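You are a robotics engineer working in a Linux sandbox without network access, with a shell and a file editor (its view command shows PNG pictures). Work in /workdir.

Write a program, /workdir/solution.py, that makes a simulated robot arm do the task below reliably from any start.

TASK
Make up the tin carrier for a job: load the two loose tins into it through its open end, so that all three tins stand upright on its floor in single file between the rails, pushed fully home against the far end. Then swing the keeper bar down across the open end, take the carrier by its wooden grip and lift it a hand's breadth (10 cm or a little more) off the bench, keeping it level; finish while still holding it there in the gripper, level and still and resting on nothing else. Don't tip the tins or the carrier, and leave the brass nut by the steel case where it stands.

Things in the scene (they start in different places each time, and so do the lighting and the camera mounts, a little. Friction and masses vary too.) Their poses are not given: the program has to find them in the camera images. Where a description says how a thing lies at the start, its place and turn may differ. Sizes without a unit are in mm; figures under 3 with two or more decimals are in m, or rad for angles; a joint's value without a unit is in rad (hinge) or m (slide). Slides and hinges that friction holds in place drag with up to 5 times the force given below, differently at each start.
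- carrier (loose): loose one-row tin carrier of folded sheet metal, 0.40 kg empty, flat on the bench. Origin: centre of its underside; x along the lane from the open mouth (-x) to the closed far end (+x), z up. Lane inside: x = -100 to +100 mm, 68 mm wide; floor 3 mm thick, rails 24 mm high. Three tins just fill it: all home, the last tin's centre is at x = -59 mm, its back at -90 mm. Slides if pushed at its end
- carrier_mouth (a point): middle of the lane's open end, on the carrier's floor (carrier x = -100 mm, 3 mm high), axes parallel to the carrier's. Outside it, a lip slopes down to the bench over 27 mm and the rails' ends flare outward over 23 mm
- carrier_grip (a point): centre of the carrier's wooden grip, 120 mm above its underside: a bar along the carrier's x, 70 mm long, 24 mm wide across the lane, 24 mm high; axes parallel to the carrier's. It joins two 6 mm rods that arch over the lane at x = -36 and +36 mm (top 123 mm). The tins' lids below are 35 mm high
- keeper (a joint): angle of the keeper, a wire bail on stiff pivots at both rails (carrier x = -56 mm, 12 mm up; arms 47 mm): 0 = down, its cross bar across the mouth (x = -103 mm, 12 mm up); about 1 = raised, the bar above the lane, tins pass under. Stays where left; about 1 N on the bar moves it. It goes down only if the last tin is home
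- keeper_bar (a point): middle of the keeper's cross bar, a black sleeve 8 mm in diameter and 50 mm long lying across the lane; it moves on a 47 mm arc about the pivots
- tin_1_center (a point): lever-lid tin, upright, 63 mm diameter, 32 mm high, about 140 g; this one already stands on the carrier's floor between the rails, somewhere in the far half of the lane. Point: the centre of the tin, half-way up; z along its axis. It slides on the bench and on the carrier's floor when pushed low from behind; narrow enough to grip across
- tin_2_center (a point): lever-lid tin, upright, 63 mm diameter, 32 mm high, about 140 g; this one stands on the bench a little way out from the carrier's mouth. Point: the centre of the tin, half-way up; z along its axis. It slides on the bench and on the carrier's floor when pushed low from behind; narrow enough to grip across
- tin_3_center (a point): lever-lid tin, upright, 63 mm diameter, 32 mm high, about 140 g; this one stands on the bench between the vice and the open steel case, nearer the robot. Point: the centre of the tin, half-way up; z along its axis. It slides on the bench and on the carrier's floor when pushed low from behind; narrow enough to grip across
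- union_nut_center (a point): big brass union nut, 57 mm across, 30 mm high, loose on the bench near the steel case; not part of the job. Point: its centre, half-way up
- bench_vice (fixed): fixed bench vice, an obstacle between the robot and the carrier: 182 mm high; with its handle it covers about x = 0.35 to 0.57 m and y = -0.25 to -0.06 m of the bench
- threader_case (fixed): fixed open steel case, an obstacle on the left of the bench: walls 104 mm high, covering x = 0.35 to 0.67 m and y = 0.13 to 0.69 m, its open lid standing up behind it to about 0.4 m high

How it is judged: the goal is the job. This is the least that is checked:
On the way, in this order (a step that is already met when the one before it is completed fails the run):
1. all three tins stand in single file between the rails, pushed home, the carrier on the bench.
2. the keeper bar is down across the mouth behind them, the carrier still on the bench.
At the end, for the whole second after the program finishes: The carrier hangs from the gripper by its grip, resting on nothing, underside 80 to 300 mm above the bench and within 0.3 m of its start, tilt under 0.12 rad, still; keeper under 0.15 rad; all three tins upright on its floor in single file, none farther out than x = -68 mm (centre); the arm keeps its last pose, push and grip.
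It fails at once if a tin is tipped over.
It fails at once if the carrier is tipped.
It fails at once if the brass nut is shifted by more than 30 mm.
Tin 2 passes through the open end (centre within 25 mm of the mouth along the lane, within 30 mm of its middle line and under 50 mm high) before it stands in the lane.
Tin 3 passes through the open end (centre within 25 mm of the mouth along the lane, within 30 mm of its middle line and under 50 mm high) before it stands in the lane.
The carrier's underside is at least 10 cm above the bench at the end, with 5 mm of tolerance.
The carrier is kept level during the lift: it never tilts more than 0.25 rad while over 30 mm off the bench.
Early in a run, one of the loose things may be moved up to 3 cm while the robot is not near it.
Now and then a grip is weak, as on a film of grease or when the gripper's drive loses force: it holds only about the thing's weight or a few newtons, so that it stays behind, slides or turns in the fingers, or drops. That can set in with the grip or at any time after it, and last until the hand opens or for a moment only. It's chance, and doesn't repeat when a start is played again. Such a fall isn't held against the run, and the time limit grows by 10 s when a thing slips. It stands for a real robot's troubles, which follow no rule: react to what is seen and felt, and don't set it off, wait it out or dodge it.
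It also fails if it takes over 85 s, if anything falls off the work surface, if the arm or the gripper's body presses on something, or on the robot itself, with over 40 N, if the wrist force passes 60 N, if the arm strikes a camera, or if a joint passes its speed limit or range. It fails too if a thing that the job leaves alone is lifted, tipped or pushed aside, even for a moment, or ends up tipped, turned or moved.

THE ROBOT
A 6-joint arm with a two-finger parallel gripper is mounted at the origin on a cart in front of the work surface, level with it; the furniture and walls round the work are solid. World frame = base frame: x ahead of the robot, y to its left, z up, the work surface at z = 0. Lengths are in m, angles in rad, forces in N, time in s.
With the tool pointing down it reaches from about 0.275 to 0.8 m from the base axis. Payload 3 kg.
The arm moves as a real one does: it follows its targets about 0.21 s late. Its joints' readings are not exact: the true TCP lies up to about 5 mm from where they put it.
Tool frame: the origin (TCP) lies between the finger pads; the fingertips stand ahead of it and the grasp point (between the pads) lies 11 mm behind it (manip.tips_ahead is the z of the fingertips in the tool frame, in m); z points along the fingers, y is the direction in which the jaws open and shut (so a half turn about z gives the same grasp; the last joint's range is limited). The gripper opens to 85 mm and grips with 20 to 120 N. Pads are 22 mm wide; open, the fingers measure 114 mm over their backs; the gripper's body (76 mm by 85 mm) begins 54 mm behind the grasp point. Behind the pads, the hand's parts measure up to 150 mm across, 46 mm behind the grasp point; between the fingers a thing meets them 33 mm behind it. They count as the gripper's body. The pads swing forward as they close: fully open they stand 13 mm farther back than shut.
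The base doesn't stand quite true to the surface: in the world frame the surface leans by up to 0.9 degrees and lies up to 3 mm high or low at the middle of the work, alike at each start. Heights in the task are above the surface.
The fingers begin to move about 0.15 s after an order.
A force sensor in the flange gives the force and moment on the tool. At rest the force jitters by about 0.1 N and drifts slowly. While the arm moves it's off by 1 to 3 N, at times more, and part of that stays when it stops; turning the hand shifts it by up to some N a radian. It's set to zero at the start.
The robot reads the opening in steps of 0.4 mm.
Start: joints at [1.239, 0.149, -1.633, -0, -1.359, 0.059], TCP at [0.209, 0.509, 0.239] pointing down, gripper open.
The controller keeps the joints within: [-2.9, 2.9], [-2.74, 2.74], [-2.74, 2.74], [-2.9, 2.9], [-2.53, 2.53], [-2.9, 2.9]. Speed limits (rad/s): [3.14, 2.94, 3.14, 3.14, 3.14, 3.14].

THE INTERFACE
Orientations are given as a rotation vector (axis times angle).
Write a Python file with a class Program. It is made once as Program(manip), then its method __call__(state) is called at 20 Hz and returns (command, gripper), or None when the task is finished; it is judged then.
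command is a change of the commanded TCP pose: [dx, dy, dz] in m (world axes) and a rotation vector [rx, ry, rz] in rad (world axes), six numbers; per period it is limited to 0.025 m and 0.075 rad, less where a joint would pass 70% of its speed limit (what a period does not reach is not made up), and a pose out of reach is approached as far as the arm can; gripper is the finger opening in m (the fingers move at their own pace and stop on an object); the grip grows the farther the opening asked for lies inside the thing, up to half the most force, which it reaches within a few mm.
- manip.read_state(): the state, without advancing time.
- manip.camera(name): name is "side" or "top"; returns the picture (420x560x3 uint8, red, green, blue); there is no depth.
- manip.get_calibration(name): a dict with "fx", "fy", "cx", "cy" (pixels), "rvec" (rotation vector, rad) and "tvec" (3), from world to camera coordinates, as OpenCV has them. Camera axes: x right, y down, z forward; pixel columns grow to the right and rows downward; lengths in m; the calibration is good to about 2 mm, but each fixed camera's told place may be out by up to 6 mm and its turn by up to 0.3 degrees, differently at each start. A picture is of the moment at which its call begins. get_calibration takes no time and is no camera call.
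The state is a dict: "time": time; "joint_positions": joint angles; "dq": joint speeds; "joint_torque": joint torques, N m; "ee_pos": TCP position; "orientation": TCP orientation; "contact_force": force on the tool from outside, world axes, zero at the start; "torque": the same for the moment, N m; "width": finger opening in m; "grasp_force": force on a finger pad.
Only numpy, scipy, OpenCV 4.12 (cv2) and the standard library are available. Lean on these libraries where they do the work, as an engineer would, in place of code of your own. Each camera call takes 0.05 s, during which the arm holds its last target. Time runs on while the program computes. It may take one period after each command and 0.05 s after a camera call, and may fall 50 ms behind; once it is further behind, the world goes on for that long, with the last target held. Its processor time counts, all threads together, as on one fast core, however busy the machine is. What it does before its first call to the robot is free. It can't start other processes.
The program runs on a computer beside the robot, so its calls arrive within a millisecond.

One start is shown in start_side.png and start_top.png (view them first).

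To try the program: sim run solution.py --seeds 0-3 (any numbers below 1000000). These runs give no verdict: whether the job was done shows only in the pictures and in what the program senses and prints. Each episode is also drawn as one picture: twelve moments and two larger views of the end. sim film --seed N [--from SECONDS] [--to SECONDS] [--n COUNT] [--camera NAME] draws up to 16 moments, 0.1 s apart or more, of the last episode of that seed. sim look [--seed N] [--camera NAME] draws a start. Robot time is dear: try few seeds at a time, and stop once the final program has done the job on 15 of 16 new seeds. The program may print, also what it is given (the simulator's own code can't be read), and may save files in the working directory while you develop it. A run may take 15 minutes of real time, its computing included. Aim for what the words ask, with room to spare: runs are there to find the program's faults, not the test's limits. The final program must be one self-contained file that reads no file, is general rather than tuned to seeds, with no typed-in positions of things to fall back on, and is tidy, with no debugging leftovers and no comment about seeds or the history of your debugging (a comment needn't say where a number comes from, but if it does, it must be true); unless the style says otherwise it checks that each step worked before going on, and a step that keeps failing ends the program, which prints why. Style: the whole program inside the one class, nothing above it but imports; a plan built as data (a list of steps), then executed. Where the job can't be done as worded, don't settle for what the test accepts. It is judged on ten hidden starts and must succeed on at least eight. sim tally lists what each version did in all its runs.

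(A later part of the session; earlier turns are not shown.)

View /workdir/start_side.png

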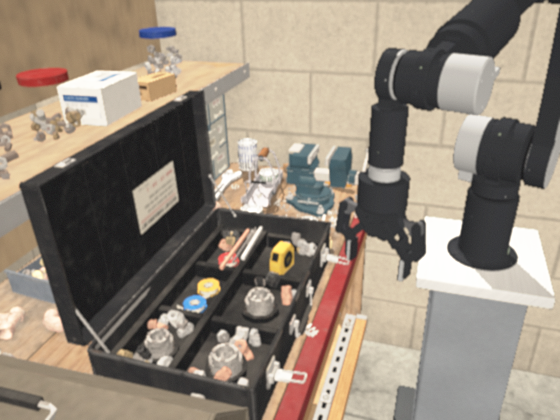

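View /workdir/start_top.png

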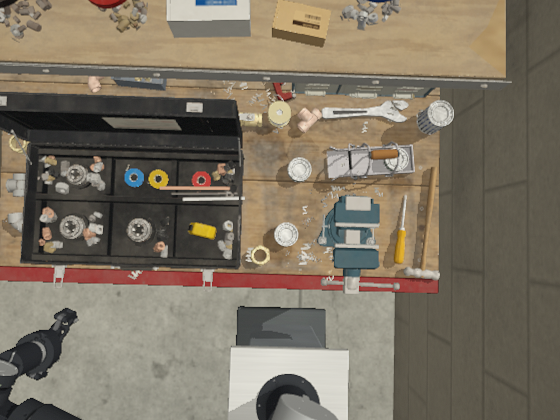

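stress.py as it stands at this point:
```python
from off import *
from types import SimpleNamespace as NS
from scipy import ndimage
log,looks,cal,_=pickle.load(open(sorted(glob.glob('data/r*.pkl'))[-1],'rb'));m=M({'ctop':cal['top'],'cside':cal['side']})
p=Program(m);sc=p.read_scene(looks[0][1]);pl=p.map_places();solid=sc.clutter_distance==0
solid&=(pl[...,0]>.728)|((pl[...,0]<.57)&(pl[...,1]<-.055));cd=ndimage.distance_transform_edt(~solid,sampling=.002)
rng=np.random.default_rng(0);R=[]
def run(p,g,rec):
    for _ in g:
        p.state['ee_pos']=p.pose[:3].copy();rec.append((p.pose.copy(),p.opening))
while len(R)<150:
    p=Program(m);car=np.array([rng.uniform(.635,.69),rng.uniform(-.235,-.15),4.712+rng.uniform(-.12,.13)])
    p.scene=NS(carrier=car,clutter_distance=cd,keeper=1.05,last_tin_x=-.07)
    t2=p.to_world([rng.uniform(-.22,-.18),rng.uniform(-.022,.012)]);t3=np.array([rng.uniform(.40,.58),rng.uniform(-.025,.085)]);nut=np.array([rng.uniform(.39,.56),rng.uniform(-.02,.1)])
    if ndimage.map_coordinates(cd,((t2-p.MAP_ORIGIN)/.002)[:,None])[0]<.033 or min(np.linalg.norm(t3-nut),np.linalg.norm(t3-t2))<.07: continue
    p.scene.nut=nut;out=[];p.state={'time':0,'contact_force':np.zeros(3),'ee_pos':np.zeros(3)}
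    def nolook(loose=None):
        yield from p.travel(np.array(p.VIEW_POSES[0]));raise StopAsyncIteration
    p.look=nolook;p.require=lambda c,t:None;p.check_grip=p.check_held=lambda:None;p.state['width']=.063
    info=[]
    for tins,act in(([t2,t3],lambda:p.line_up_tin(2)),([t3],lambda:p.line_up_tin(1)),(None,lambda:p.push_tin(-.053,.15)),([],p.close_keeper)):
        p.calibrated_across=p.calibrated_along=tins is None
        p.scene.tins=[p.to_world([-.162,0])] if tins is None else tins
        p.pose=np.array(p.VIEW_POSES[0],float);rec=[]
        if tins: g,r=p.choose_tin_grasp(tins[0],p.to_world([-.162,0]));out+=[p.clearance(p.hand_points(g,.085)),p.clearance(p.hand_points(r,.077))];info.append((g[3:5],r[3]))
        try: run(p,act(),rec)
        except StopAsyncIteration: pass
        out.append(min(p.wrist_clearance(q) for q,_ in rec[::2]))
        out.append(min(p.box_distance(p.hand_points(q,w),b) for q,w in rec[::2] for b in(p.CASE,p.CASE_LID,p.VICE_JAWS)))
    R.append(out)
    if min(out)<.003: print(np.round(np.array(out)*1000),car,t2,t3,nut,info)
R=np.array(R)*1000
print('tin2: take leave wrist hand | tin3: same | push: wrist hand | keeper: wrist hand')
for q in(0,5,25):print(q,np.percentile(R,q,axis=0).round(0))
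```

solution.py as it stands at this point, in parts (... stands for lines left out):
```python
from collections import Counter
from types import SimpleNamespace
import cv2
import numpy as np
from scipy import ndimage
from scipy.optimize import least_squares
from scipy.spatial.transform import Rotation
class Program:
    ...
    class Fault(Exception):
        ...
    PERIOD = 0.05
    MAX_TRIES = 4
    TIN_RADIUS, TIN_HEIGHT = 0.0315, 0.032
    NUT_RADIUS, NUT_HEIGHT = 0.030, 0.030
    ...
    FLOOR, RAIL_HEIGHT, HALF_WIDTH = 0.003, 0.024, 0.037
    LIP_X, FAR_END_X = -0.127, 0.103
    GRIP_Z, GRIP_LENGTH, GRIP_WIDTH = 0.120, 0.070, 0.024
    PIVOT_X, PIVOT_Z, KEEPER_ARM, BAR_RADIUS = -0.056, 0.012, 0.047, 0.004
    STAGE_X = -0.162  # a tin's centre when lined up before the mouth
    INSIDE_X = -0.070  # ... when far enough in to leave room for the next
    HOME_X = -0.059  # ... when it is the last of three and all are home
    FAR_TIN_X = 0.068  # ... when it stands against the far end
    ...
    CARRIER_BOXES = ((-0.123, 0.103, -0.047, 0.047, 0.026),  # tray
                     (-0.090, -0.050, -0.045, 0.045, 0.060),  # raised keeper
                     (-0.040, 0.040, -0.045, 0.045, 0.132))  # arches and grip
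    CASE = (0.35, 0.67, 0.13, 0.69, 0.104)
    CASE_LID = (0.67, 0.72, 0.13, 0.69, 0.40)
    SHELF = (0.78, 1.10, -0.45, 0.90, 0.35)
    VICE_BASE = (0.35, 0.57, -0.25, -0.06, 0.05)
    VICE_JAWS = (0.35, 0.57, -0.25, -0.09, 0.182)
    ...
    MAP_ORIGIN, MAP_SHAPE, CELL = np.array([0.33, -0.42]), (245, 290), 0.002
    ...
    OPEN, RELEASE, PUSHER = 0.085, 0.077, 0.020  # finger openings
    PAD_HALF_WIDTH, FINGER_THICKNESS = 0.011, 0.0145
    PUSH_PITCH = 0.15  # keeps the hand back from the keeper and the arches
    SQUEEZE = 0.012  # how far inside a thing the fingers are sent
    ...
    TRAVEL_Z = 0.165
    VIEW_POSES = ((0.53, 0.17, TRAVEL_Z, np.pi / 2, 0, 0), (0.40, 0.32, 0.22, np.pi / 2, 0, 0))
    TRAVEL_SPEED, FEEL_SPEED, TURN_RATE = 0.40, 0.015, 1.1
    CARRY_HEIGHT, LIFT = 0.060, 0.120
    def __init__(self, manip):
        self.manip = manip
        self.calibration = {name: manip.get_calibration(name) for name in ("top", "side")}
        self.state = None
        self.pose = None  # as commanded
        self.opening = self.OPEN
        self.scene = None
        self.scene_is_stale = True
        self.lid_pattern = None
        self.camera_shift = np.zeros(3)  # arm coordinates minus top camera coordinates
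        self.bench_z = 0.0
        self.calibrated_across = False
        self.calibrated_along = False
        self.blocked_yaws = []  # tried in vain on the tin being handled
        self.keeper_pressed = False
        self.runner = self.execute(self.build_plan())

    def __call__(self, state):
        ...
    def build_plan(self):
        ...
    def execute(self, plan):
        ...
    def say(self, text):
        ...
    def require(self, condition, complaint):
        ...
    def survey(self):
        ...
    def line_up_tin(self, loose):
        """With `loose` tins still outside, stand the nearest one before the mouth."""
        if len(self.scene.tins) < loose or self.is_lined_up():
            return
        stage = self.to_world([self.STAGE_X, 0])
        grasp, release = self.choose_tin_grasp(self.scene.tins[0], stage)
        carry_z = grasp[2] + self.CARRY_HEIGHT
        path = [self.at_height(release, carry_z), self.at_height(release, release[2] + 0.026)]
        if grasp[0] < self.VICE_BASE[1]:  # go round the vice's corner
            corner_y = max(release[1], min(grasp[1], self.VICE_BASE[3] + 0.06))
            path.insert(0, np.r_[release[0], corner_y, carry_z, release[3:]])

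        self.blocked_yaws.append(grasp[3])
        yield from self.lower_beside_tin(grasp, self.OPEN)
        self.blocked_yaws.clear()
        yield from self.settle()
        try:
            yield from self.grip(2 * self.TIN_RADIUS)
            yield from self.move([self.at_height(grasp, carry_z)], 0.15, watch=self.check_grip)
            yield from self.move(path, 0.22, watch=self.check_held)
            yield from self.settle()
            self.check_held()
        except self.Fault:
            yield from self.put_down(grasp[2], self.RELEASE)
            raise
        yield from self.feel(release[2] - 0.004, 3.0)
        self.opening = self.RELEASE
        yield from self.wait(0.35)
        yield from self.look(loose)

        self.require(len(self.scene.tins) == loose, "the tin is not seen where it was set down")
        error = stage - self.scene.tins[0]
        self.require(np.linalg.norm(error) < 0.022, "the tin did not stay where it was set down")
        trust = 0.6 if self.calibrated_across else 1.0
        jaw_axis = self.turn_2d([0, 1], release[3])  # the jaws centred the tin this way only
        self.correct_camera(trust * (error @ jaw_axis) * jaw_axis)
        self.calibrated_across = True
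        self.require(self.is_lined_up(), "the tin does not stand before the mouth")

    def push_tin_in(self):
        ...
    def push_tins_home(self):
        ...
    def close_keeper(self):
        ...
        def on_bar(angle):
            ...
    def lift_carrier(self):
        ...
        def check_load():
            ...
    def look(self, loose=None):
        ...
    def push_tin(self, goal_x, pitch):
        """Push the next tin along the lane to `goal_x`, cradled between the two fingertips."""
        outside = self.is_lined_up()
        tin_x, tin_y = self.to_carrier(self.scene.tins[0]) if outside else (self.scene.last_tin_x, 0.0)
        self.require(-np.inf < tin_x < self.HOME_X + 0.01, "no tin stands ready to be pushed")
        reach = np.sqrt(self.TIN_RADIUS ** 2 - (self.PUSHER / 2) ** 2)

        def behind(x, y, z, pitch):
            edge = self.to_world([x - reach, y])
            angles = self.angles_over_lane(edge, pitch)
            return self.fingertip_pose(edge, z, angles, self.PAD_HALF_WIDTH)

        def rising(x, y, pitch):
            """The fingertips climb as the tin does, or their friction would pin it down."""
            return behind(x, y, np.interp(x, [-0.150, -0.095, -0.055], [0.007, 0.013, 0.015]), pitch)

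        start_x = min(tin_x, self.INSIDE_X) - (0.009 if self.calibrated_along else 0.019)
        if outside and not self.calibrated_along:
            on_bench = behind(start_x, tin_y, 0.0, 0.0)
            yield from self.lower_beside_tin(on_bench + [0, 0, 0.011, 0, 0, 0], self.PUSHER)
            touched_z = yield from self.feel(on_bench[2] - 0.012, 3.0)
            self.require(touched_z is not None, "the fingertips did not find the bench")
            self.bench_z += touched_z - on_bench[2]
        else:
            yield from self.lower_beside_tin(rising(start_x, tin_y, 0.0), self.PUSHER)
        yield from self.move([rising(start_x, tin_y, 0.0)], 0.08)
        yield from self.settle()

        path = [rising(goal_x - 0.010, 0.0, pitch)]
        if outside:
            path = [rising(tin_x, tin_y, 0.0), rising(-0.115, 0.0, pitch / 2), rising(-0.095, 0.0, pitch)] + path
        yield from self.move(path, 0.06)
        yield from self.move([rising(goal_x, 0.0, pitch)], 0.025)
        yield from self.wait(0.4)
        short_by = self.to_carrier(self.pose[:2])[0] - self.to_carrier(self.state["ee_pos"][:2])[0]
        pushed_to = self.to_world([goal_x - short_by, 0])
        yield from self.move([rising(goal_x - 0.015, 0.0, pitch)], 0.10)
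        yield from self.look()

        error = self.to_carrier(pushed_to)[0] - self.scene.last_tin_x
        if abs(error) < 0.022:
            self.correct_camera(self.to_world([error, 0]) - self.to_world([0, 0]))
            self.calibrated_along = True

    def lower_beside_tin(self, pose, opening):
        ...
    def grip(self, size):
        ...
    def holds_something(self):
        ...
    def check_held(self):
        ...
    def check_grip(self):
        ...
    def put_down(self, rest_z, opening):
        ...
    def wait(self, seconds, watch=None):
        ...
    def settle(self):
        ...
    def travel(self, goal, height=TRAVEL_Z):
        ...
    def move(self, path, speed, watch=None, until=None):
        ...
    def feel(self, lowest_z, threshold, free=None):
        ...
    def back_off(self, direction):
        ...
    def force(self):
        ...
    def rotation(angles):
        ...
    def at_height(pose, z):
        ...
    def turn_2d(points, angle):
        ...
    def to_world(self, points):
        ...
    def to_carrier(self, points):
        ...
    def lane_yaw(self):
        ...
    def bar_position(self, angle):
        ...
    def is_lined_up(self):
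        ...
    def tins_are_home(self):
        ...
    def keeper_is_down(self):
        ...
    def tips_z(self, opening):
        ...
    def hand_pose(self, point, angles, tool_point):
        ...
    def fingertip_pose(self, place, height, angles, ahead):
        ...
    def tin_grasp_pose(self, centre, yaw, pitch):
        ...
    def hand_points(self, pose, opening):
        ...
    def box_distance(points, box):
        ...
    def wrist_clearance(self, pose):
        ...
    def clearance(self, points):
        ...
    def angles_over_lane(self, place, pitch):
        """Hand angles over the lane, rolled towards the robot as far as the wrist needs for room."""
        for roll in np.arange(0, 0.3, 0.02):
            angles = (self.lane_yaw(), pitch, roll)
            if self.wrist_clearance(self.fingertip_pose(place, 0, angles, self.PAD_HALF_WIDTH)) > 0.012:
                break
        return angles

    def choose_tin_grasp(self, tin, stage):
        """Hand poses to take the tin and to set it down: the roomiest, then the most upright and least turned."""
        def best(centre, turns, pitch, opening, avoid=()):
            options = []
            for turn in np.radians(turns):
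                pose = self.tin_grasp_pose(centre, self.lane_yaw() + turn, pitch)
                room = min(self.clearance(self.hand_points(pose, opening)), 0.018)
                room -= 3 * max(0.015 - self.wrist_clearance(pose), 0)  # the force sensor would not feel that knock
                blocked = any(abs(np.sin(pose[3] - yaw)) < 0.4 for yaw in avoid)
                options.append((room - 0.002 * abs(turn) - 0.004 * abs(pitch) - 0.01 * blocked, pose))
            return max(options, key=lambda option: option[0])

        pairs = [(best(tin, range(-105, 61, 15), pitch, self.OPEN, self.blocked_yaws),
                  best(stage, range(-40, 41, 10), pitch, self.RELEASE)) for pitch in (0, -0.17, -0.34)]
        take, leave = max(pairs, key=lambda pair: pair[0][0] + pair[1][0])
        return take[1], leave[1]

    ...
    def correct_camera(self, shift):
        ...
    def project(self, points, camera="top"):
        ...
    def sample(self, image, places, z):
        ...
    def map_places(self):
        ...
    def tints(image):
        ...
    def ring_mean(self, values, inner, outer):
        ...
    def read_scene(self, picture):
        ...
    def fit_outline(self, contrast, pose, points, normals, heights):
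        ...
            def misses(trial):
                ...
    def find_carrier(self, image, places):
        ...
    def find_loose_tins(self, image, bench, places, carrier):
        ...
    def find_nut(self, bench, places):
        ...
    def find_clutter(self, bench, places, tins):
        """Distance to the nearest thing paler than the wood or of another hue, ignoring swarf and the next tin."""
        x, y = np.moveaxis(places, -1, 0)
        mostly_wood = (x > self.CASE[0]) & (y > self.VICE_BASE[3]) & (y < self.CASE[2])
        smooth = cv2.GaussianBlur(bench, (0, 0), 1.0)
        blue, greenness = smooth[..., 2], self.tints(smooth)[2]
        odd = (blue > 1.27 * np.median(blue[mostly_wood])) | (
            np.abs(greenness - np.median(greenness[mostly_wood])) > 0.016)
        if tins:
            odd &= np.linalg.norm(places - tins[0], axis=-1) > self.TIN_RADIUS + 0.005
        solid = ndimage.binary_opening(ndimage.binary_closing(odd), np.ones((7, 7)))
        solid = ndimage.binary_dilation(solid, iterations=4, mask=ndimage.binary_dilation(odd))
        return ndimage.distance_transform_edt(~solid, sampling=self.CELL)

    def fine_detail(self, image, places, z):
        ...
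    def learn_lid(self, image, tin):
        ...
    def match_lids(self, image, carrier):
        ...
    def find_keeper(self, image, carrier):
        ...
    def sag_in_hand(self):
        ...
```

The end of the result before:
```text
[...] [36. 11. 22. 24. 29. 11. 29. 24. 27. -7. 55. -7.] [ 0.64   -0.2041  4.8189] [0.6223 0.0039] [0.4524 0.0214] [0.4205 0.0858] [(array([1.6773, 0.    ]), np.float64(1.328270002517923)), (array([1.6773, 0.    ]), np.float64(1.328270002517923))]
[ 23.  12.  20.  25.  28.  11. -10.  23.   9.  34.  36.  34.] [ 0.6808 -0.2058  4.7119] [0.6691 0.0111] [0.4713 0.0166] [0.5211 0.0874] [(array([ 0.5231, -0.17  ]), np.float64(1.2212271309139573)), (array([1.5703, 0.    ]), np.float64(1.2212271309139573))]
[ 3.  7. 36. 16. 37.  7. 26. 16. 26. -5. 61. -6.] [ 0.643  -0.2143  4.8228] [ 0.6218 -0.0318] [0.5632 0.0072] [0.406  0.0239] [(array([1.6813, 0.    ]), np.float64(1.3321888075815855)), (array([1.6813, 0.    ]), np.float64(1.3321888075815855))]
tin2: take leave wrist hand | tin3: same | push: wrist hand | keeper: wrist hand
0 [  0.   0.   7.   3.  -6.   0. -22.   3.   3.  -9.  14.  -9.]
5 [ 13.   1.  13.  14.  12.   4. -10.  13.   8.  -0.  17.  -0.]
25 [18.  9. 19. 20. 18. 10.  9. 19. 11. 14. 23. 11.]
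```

```bash
cd /workdir; python3 - <<'E'
s=open('solution.py').read()
def rep(a,b):
    global s
    assert s.count(a)==1,(a,s.count(a)); s=s.replace(a,b)
def between(a,b,new):
    global s
    i=s.index(a);j=s.index(b,i);s=s[:i]+new+s[j:]
between("        if grasp[0] < self.VICE_BASE[1]:","        self.blocked_yaws.append",'''        if grasp[0] < self.VICE_JAWS[1]:  # pass between the corners of the vice and of the case's lid
            gap = (self.VICE_JAWS[1] + 0.04, max(release[1], self.VICE_JAWS[3] + 0.06))
            path.insert(0, np.r_[gap, carry_z, release[3:]])

''')
between('        """Hand angles over the lane',"    def choose_tin_grasp",'''        """Hand angles over the lane, rolled no farther than the wrist, or the hand by the vice, needs for room."""
        def merit(angles):
            pose = self.fingertip_pose(place, self.FLOOR, angles, self.PAD_HALF_WIDTH)
            by_vice = self.box_distance(self.hand_points(pose, self.PUSHER), self.VICE_JAWS)
            return 3 * min(self.wrist_clearance(pose), 0.015) + min(by_vice, 0.005) - 0.01 * abs(angles[2])

        return max(((self.lane_yaw(), pitch, roll) for roll in 0.03 * np.arange(-4, 10)), key=merit)

''')
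rep("range(-40, 41, 10)","range(-50, 51, 10)")
rep("return ndimage.distance_transform_edt(~solid, sampling=self.CELL)","return self.CELL * (ndimage.distance_transform_edt(~solid) - ndimage.distance_transform_edt(solid))")
rep("Distance to the nearest thing paler than the wood or of another hue, ignoring swarf and the next tin.","Signed distance to things paler than the wood or of another hue, ignoring swarf and the next tin.")
rep('''        self.calibrated_across = True
''','''        self.calibrated_across = True
        self.unchecked_axis = self.turn_2d([1, 0], release[3])
''')
rep("        self.calibrated_along = False\n","        self.calibrated_along = False\n        self.unchecked_axis = None  # the direction in which setting a tin down tells nothing about the camera\n")
rep('''            self.correct_camera(self.to_world([error, 0]) - self.to_world([0, 0]))
''','''            lane = self.turn_2d([1, 0], self.scene.carrier[2])
            axis = lane if self.calibrated_along or not self.calibrated_across else self.unchecked_axis
            self.correct_camera(error * axis / (axis @ lane))
''')
open('solution.py','w').write(s)
s=open('stress.py').read()
s=s.replace("sc.clutter_distance==0","sc.clutter_distance<=0").replace("cd=ndimage.distance_transform_edt(~solid,sampling=.002)","cd=.002*(ndimage.distance_transform_edt(~solid)-ndimage.distance_transform_edt(solid))").replace("min(out)<.003","min(out)<.001").replace(",nut,info)",",nut)")
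open('stress.py','w').write(s)
E
awk 'length>120' solution.py; python3 stress.py
```

```text
[39. 23. 25. 30. 19. 28. 18. 19. 15.  4. 31. -0.] [ 0.6372 -0.1728  4.7456] [0.6324 0.046 ] [0.4029 0.0584] [0.4772 0.0915]
[22. -2. 41. 25. 18. -2. 53. 24.  8. 31. 27. 31.] [ 0.6888 -0.1849  4.6719] [0.6983 0.0274] [0.4351 0.0385] [0.4924 0.0955]
[21. -5. 39. 21. 19.  4. 18.  8. 14. 32. 23. 29.] [ 0.6897 -0.1686  4.7134] [0.6973 0.0345] [0.4156 0.0529] [0.5242 0.0759]
[12. -6. 41. 24. 26.  4.  9. 11. 19. 35. 20. 29.] [ 0.6759 -0.1626  4.6267] [0.6982 0.028 ] [0.5767 0.0678] [0.4621 0.0976]
[19. 24. 22. 31. 19. 24. 22. 31. 18.  1. 35. -1.] [ 0.6396 -0.1791  4.7712] [0.6128 0.0248] [0.4737 0.0233] [0.5592 0.083 ]
[20. 14. 30. 28. 17. 14. 36. 27. 25. -0. 26.  4.] [ 0.645  -0.1951  4.84  ] [0.6077 0.0213] [0.4602 0.0196] [0.5378 0.0326]
[-6.  2. 15.  3. 25.  2. 15.  3. 15. 31. 24. 29.] [ 0.6819 -0.1656  4.6259] [0.6935 0.0194] [0.5338 0.0045] [0.4266 0.0818]
[18. -1. 20. 18. 19.  5. 30. 24. 17. 30. 22. 30.] [ 0.6689 -0.1555  4.6074] [0.6753 0.0432] [0.5264 0.065 ] [0.4319 0.0832]
[20. -2. 15.  8. 20. -2. 16.  8. 11. 29. 27. 30.] [ 0.6898 -0.1794  4.7074] [0.6697 0.0181] [0.4432 0.0822] [ 0.4038 -0.003 ]
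[18. -2. 40. 26. 40. -3. 44. 22.  7. 30. 29. 31.] [ 0.6852 -0.1841  4.6165] [0.7032 0.013 ] [0.546 0.039] [0.4242 0.0964]
[28. 16. 47. 16. 22. 15. 36. -2. 16. 18. 46. 18.] [ 0.6528 -0.2113  4.7133] [ 0.6396 -0.0076] [0.4133 0.0821] [0.4874 0.0203]
[16. -7. 38. 21. 20.  4. 26. 32. 15. 33. 19. 27.] [ 0.6863 -0.1619  4.689 ] [0.7024 0.0338] [ 0.5271 -0.0032] [0.4918 0.087 ]
[18. 16. 22. 25. -6. 16. 65. 12. 15. 14. 29.  9.] [ 0.6384 -0.1875  4.5966] [0.654  0.0149] [ 0.4154 -0.016 ] [ 0.4898 -0.0195]
[16. 22. 31. 33. 25. 22. 31. 33. 16. -2. 43. -7.] [ 0.6382 -0.1763  4.8325] [0.601  0.0143] [ 0.4966 -0.0116] [0.512  0.0607]
[ 9.  1.  0. 18. 14.  1. 30. 16. 15. 30. 24. 28.] [ 0.6762 -0.154   4.6055] [0.682  0.0352] [ 0.4606 -0.0213] [0.5547 0.0475]
[36. 11. 23. 19. 21. 11. 46. 19. 31. -7. 38. -3.] [ 0.6395 -0.2077  4.8363] [0.6217 0.0094] [ 0.4503 -0.0164] [0.4962 0.0875]
[ 1.  7.  7. 28. 19.  7. 30. 31. 15. 31. 23. 30.] [ 0.6667 -0.1556  4.6033] [0.6799 0.025 ] [ 0.5529 -0.0065] [0.5491 0.0729]
[36. 11. 22. 24. 29. 11. 43. 24. 27. -4. 35.  0.] [ 0.64   -0.2041  4.8189] [0.6223 0.0039] [0.4524 0.0214] [0.4205 0.0858]
[ 3.  7. 36. 16. 37.  7. 45. 16. 22.  1. 43.  2.] [ 0.643  -0.2143  4.8228] [ 0.6218 -0.0318] [0.5632 0.0072] [0.406  0.0239]
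tin2: take leave wrist hand | tin3: same | push: wrist hand | keeper: wrist hand
0 [-6. -7.  0.  3. -6. -3.  9. -2.  4. -7. 17. -7.]
5 [13.  1. 13. 13. 12.  4. 17.  9. 12.  4. 21.  3.]
25 [18.  9. 19. 20. 18. 10. 26. 16. 15. 14. 26. 10.]
```

```bash
cd /workdir; python3 mk.py; sim run dbg.py --seeds 104 | grep -v ": done"; sim run solution.py --seeds 200-207 | grep -v -E ": done|printed|drawn"
```

```text
seed 104: ran (55.05 s)
  peaks (forces smoothed over 0.04 s; joint_speed as a share of its limit): {'wrist_N': 21.91, 'joint_speed': 0.42}
  printed:
    id 1799220960832022030
       look 1.6 [ 0.6697 -0.1826  4.6473] [array([-0.1949,  0.0027]), array([-0.2293, -0.1432])] nut [0.414 0.078] last -inf keeper 1.05
       grasp [ 0.6873  0.0128  0.0126  0.4585 -0.34    0.    ] room 0.008 rel -0.52 0.003
       grip 0.061387000000000004 65
       feel 10.2 3.0 0.0061
       look 12.0 [ 0.6697 -0.1825  4.647 ] [array([-0.1626, -0.001 ]), array([-0.2138, -0.1631])] nut [0.414 0.078] last -inf keeper 1.06
       shift [ 0.001  -0.0006] [ 0.001  -0.0006] bench 0.0000
       feel 16.9 3.0 0.0094
       look 22.1 [ 0.6705 -0.1833  4.6486] [array([-0.2142, -0.1627])] nut [0.416 0.078] last -0.0670 keeper 1.05
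       shift [0.0022 0.0033] [0.0031 0.0026] bench -0.0026
       grasp [ 0.5241  0.0454  0.0079  1.507  -0.17    0.    ] room 0.021 rel -0.52 0.004
       grip 0.061778 65
       feel 30.2 3.0 0.0052
       look 31.9 [ 0.6728 -0.18    4.6482] [array([-0.1609, -0.0013])] nut [0.418 0.08 ] last -0.0670 keeper 1.05
       shift [ 0.0002 -0.0002] [0.0034 0.0025] bench -0.0026
       look 40.5 [ 0.6726 -0.1834  4.6465] [] nut [0.418 0.08 ] last -0.0580 keeper 1.06
       shift [-0.0001 -0.001 ] [0.0033 0.0015] bench -0.0026
       feel 45.1 11.0 0.0041
       look 46.6 [ 0.6727 -0.1843  4.6433] [] nut [0.418 0.08 ] last -0.0590 keeper 0.08
       grip 0.02346 58
       sag -0.0060 [ 5.5409 -1.2777 10.6047] [-0.1796 -0.8828  0.2421] 0.02346 58.31477165222168
       sag -0.0065 [ 0.102   0.7548 -8.3219] [0.0148 0.0503 0.03  ] 0.02346 59.272268414497375
    [ 53.7 s] holding 8.7 N, raised by 119 mm
seed 104 drawn, picture: /workdir/pics/film_51_104.png
1 run
seed 200: ran (55.11 s, 0.06 s of it while the program computed)
  peaks (forces smoothed over 0.04 s; joint_speed as a share of its limit): {'wrist_N': 22.33, 'joint_speed': 0.5}
    [ 53.8 s] holding 8.2 N, raised by 120 mm
seed 201: ran (63.42 s, 0.07 s of it while the program computed)
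  peaks (forces smoothed over 0.04 s; joint_speed as a share of its limit): {'wrist_N': 24.09, 'joint_speed': 0.35}
    [ 53.6 s] lift the carrier: the carrier's weight is not in the hand
    [ 62.1 s] holding 8.4 N, raised by 119 mm
seed 202: ran (53.93 s, 0.08 s of it while the program computed)
  peaks (forces smoothed over 0.04 s; joint_speed as a share of its limit): {'wrist_N': 23.27, 'joint_speed': 0.51}
    [ 52.6 s] holding 8.3 N, raised by 121 mm
seed 203: ran (53.65 s, 0.05 s of it while the program computed)
  peaks (forces smoothed over 0.04 s; joint_speed as a share of its limit): {'wrist_N': 21.85, 'joint_speed': 0.4}
    [ 52.3 s] holding 9.1 N, raised by 119 mm
seed 204: ran (54.66 s, 0.06 s of it while the program computed)
  peaks (forces smoothed over 0.04 s; joint_speed as a share of its limit): {'wrist_N': 23.51, 'joint_speed': 0.35}
    [ 53.3 s] holding 8.8 N, raised by 119 mm
seed 205: ran (72.65 s)
  peaks (forces smoothed over 0.04 s; joint_speed as a share of its limit): {'wrist_N': 24.51, 'joint_speed': 0.38}
    [ 54.0 s] lift the carrier: the carrier's weight is not in the hand
    [ 62.6 s] lift the carrier: the carrier's weight is not in the hand
    [ 71.3 s] holding 8.5 N, raised by 119 mm
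seed 206: ran (64.37 s, 0.12 s of it while the program computed)
  peaks (forces smoothed over 0.04 s; joint_speed as a share of its limit): {'wrist_N': 24.1, 'joint_speed': 0.46}
    [  8.1 s] line up the first loose tin: the grip is weak
    [ 63.0 s] holding 9.1 N, raised by 119 mm
seed 207: ran (53.9 s)
  peaks (forces smoothed over 0.04 s; joint_speed as a share of its limit): {'wrist_N': 24.07, 'joint_speed': 0.35}
    [ 52.5 s] holding 7.8 N, raised by 119 mm
8 run
```

```bash
cd /workdir; sim run dbg.py --seeds 205 | tail -14; python3 - <<'E'
import pickle,glob,numpy as np
for f in sorted(glob.glob('data/r*.pkl')):
    log=pickle.load(open(f,'rb'))[0]
    idx=[i for i in range(1,len(log)) if abs(log[i]['op']-.028)<1e-6 and log[i-1]['op']>.04]
    for i in idx:
        free=log[i]['contact_force'][2];z0=log[i+14]['ee_pos'][2];seg=log[i+14:i+90]
        print(f[-10:-4],'%.1f'%log[i]['time'],'free %.1f'%free,' '.join('%.0f:%.1f'%(1000*(l['ee_pos'][2]-z0),free-l['contact_force'][2]) for l in seg[10:26:2]),'min later %.1f'%min([free-l['contact_force'][2] for l in seg[26:60]] or [0]))
E
```

```text
    [ 39.4 s] line up the last tin: done
       look 48.0 [ 0.6801 -0.231   4.6622] [] nut [ 0.376 -0.02 ] last -0.0580 keeper 0.99
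       shift [-0.0001 -0.0011] [-0.0027  0.0032] bench -0.0025
    [ 48.0 s] push the tins home: done
       feel 52.5 11.0 0.0051
       look 54.1 [ 0.6801 -0.2321  4.6603] [] nut [ 0.376 -0.022] last -0.0590 keeper 0.11
    [ 54.1 s] close the keeper: done
       grip 0.02346 58
       sag 0.0004 [ 5.7616 -1.2757 10.063 ] [-0.2367 -0.8407  0.2126] 0.02346 58.34337830543518
       sag -0.0005 [ 0.5133  0.8707 -7.7282] [-0.0477  0.0103 -0.0091] 0.02346 59.25949037075043
    [ 61.4 s] holding 8.7 N, raised by 120 mm
    [ 61.4 s] lift the carrier: done
seed 205 drawn, picture: /workdir/pics/film_60_205.png
1 run
235229 42.7 free -0.1 7:8.1 13:7.5 15:8.0 16:9.0 18:9.0 22:9.6 31:9.1 42:9.9 min later 7.0
099918 43.6 free 0.1 9:7.2 14:7.8 16:7.9 17:8.1 19:9.5 26:8.3 36:8.1 48:8.9 min later 6.3
099918 55.1 free -0.1 8:7.8 14:7.4 16:7.6 17:8.4 19:7.8 26:8.4 36:8.4 48:9.6 min later 6.9
769479 43.9 free -0.5 8:8.9 14:7.6 16:7.8 17:8.1 19:8.9 26:8.9 36:9.7 48:7.7 min later 7.2
467297 44.2 free -0.1 8:8.9 13:8.3 16:8.2 17:9.3 19:9.5 26:10.0 36:9.1 48:8.3 min later 7.6
801134 43.3 free 0.4 8:9.3 13:9.3 16:9.0 17:9.8 19:10.4 26:10.2 36:10.0 48:9.4 min later 8.1
286319 44.9 free 0.0 6:8.5 12:8.0 15:8.7 16:9.0 17:9.8 22:8.7 31:9.3 42:7.7 min later 7.5
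896972 47.2 free 0.9 7:9.7 13:7.3 15:8.5 16:8.3 19:9.7 26:9.2 36:9.3 48:9.3 min later 7.6
375269 47.0 free 0.5 7:8.4 13:7.3 16:8.4 16:9.2 19:9.3 26:8.9 36:9.0 48:8.0 min later 7.7
413710 46.9 free 0.3 7:8.0 13:7.0 15:7.5 16:8.0 18:8.3 22:9.0 31:8.7 42:9.1 min later 6.7
486356 46.4 free -0.4 6:8.6 12:8.4 15:8.7 16:9.1 17:9.2 22:9.5 31:9.2 42:9.4 min later 7.9
676938 47.1 free 0.9 7:9.6 13:7.2 15:8.4 16:8.6 19:8.9 26:9.4 36:9.3 48:9.6 min later 6.3
676938 59.8 free 0.3 7:8.4 13:7.6 16:8.4 16:8.0 19:9.4 26:9.6 36:8.6 48:9.3 min later 5.4
676938 72.5 free 0.3 7:7.8 13:7.3 15:7.8 16:8.8 19:8.6 26:9.7 36:8.3 48:8.3 min later 7.2
930567 47.3 free 0.8 8:8.2 14:7.2 16:7.8 17:8.6 19:9.5 26:9.2 36:9.2 48:8.3 min later 7.5
912029 51.4 free 0.8 6:9.4 12:8.9 15:9.1 16:9.5 18:10.2 22:10.1 31:9.5 42:9.9 min later 8.5
444831 51.9 free -0.9 15:7.0 17:7.8 17:8.6 20:9.1 26:7.5 36:8.3 48:8.0 60:6.4 min later 7.0
413767 49.7 free 0.5 7:8.4 13:7.5 15:8.2 16:8.6 19:9.0 26:9.6 36:8.9 48:8.2 min later 7.1
978376 59.1 free 0.2 6:8.0 12:7.4 15:8.5 16:8.8 17:9.1 22:9.1 31:9.2 42:8.3 min later 6.9
022030 50.6 free 0.3 1:9.0 7:8.2 13:7.9 15:7.9 16:8.6 19:8.1 26:9.4 36:8.8 min later 6.3
959363 58.2 free 0.9 1:8.9 6:8.9 13:8.5 15:8.7 16:8.8 18:8.7 22:9.1 31:9.3 min later 7.2
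```

```bash
cd /workdir; sim film --seed 201 --from 50.0 --to 53.0 --n 16 --camera side; python3 -c "
import cv2,glob
f=glob.glob('pics/part_*_201.png')[-1];a=cv2.imread(f);print(a.shape)
import numpy as np
h,w=a.shape[0]//4,a.shape[1]//4
T=[cv2.resize(a[r*h+int(.22*h):r*h+int(.52*h),c*w+int(.39*w):c*w+int(.54*w)],(240,360),interpolation=2) for r in range(4) for c in range(4)]
cv2.imwrite('t.png',np.vstack([np.hstack(T[:8]),np.hstack(T[8:])]))"
```

View /workdir/t.png

```text
picture: /workdir/pics/part_1_201.png
(900, 1200, 3)
```

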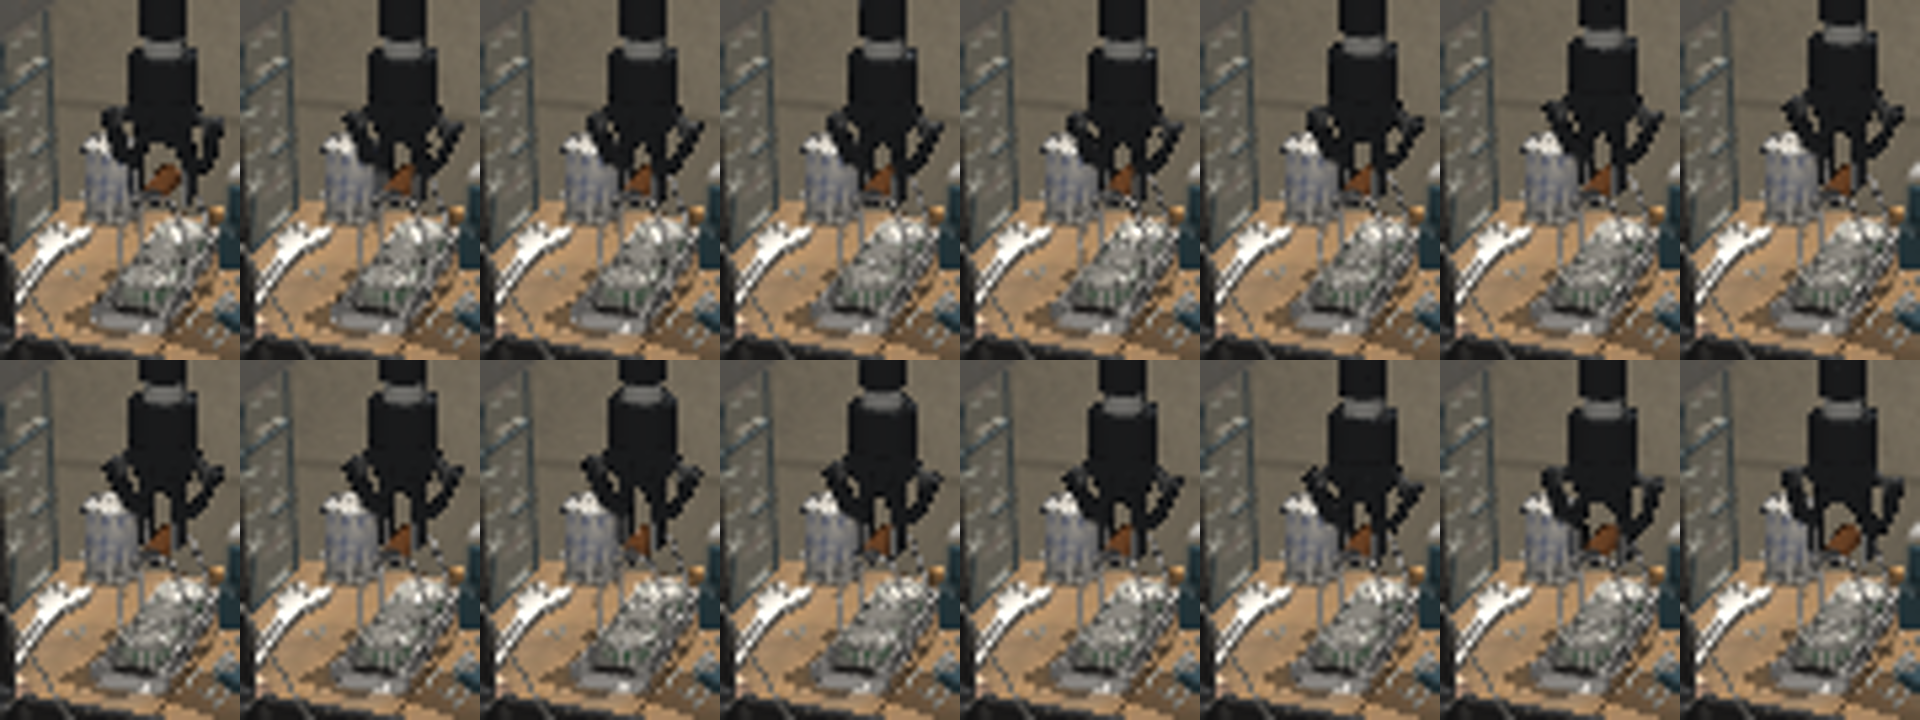

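```bash
cd /workdir; sim run solution.py --seeds 208-215 | grep -v -E ": done|printed|drawn"; sim tally; python3 - <<'E'
import cv2,glob,numpy as np
T=[]
for s in range(200,216):
    f=sorted(glob.glob('pics/film_*_%d.png'%s),key=lambda f:int(f.split('_')[1]))[0];a=cv2.imread(f)
    t=np.hstack([cv2.resize(a[765:905,815:945],(260,280),interpolation=2),cv2.resize(a[770:970,270:470],(220,280),interpolation=2)])
    cv2.putText(t,str(s),(4,20),0,.7,(0,255,255),2);T.append(t)
cv2.imwrite('t.png',np.vstack([np.hstack(T[i:i+4]) for i in range(0,16,4)]))
E
```

View /workdir/t.png

```text
seed 208: ran (53.36 s, 0.11 s of it while the program computed)
  peaks (forces smoothed over 0.04 s; joint_speed as a share of its limit): {'wrist_N': 23.4, 'joint_speed': 0.35}
    [ 52.0 s] holding 8.6 N, raised by 120 mm
seed 209: ran (54.51 s, 0.06 s of it while the program computed)
  peaks (forces smoothed over 0.04 s; joint_speed as a share of its limit): {'wrist_N': 23.27, 'joint_speed': 0.35}
    [ 53.2 s] holding 8.3 N, raised by 118 mm
seed 210: ran (54.56 s, 0.06 s of it while the program computed)
  peaks (forces smoothed over 0.04 s; joint_speed as a share of its limit): {'wrist_N': 21.14, 'joint_speed': 0.5}
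    [ 53.2 s] holding 8.9 N, raised by 120 mm
seed 211: ran (54.86 s, 0.06 s of it while the program computed)
  peaks (forces smoothed over 0.04 s; joint_speed as a share of its limit): {'wrist_N': 21.6, 'joint_speed': 0.45}
    [ 53.5 s] holding 9.1 N, raised by 119 mm
seed 212: ran (53.77 s, 0.07 s of it while the program computed)
  peaks (forces smoothed over 0.04 s; joint_speed as a share of its limit): {'wrist_N': 23.92, 'joint_speed': 0.44}
    [ 52.4 s] holding 7.8 N, raised by 118 mm
seed 213: ran (54.26 s, 0.06 s of it while the program computed)
  peaks (forces smoothed over 0.04 s; joint_speed as a share of its limit): {'wrist_N': 24.71, 'joint_speed': 0.35}
    [ 52.9 s] holding 8.2 N, raised by 121 mm
seed 214: ran (54.58 s, 0.23 s of it while the program computed)
  peaks (forces smoothed over 0.04 s; joint_speed as a share of its limit): {'wrist_N': 23.12, 'joint_speed': 0.35}
    [ 53.2 s] holding 9.4 N, raised by 119 mm
seed 215: ran (60.08 s, 0.07 s of it while the program computed)
  peaks (forces smoothed over 0.04 s; joint_speed as a share of its limit): {'wrist_N': 24.14, 'joint_speed': 0.35}
    [  6.9 s] line up the first loose tin: the grip is weak
    [ 58.7 s] holding 8.7 N, raised by 119 mm
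8 run
versions 1-1: 8 runs
version 2, ex.py: 1 runs, on seeds 0; peak wrist force 42 N, highest fall 0 mm, largest shift of a thing to be left alone 0 mm
version 3, dbg.py: 2 runs, on seeds 0-1; peak wrist force 42 N, highest fall 0 mm, largest shift of a thing to be left alone 0 mm
version 4, dbg.py: 2 runs, on seeds 0-1; peak wrist force 23 N, highest fall 0 mm, largest shift of a thing to be left alone 0 mm
version 5, dbg.py: 5 runs, on seeds 0,2-5; peak wrist force 44 N, highest fall 2 mm, largest shift of a thing to be left alone 0 mm
version 6, dbg.py: 4 runs, on seeds 6-9; peak wrist force 23 N, highest fall 0 mm, largest shift of a thing to be left alone 0 mm
version 7, dbg.py: 3 runs, on seeds 7,10-11; peak wrist force 60 N, highest fall 2 mm, largest shift of a thing to be left alone 0 mm
version 8, dbg2.py: 12 runs, on seeds 10,12-22; peak wrist force 1 N, highest fall 0 mm, largest shift of a thing to be left alone 0 mm
version 9, dbg.py: 4 runs, on seeds 10,19-21; peak wrist force 26 N, highest fall 0 mm, largest shift of a thing to be left alone 0 mm
version 10, solution.py: 8 runs, on seeds 100-107; peak wrist force 24 N, highest fall 0 mm, largest shift of a thing to be left alone 0 mm
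version 11, dbg2.py: 1 runs, on seeds 104; peak wrist force 1 N, highest fall 0 mm, largest shift of a thing to be left alone 0 mm
version 12, dbg.py: 2 runs, on seeds 104,205; peak wrist force 31 N, highest fall 0 mm, largest shift of a thing to be left alone 0 mm
version 13, solution.py as it stands: 16 runs, on seeds 200-215; peak wrist force 25 N, highest fall 0 mm, largest shift of a thing to be left alone 0 mm
```

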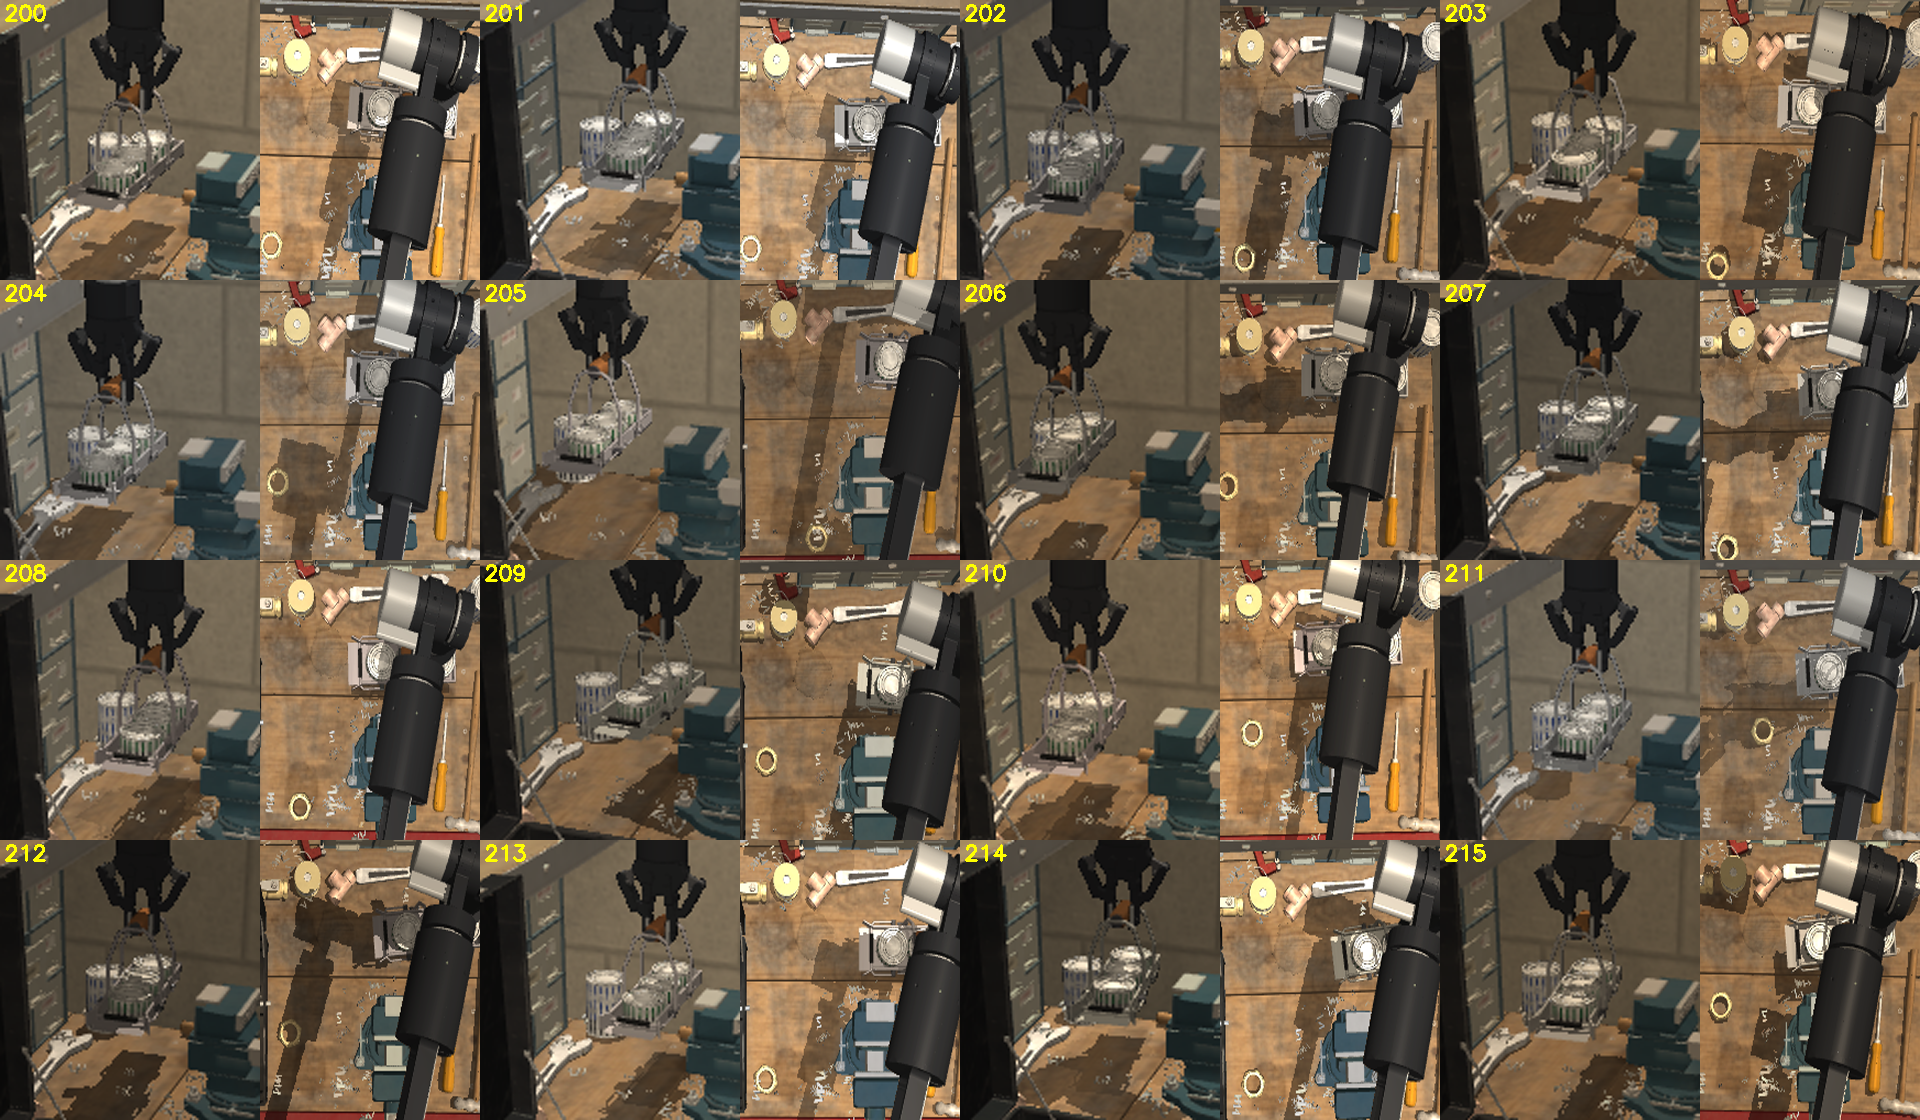

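```bash
cd /workdir; grep -n -i -E "seed|debug|pickle|open\(|self\.match\b|nutscore|redmax" solution.py; grep -n -E "^[a-zA-Z]" solution.py; python3 -m pyflakes solution.py; wc -l solution.py
```

```text
1:from collections import Counter
2:from types import SimpleNamespace
4:import cv2
5:import numpy as np
6:from scipy import ndimage
7:from scipy.optimize import least_squares
8:from scipy.spatial.transform import Rotation
11:class Program:
760 solution.py
```

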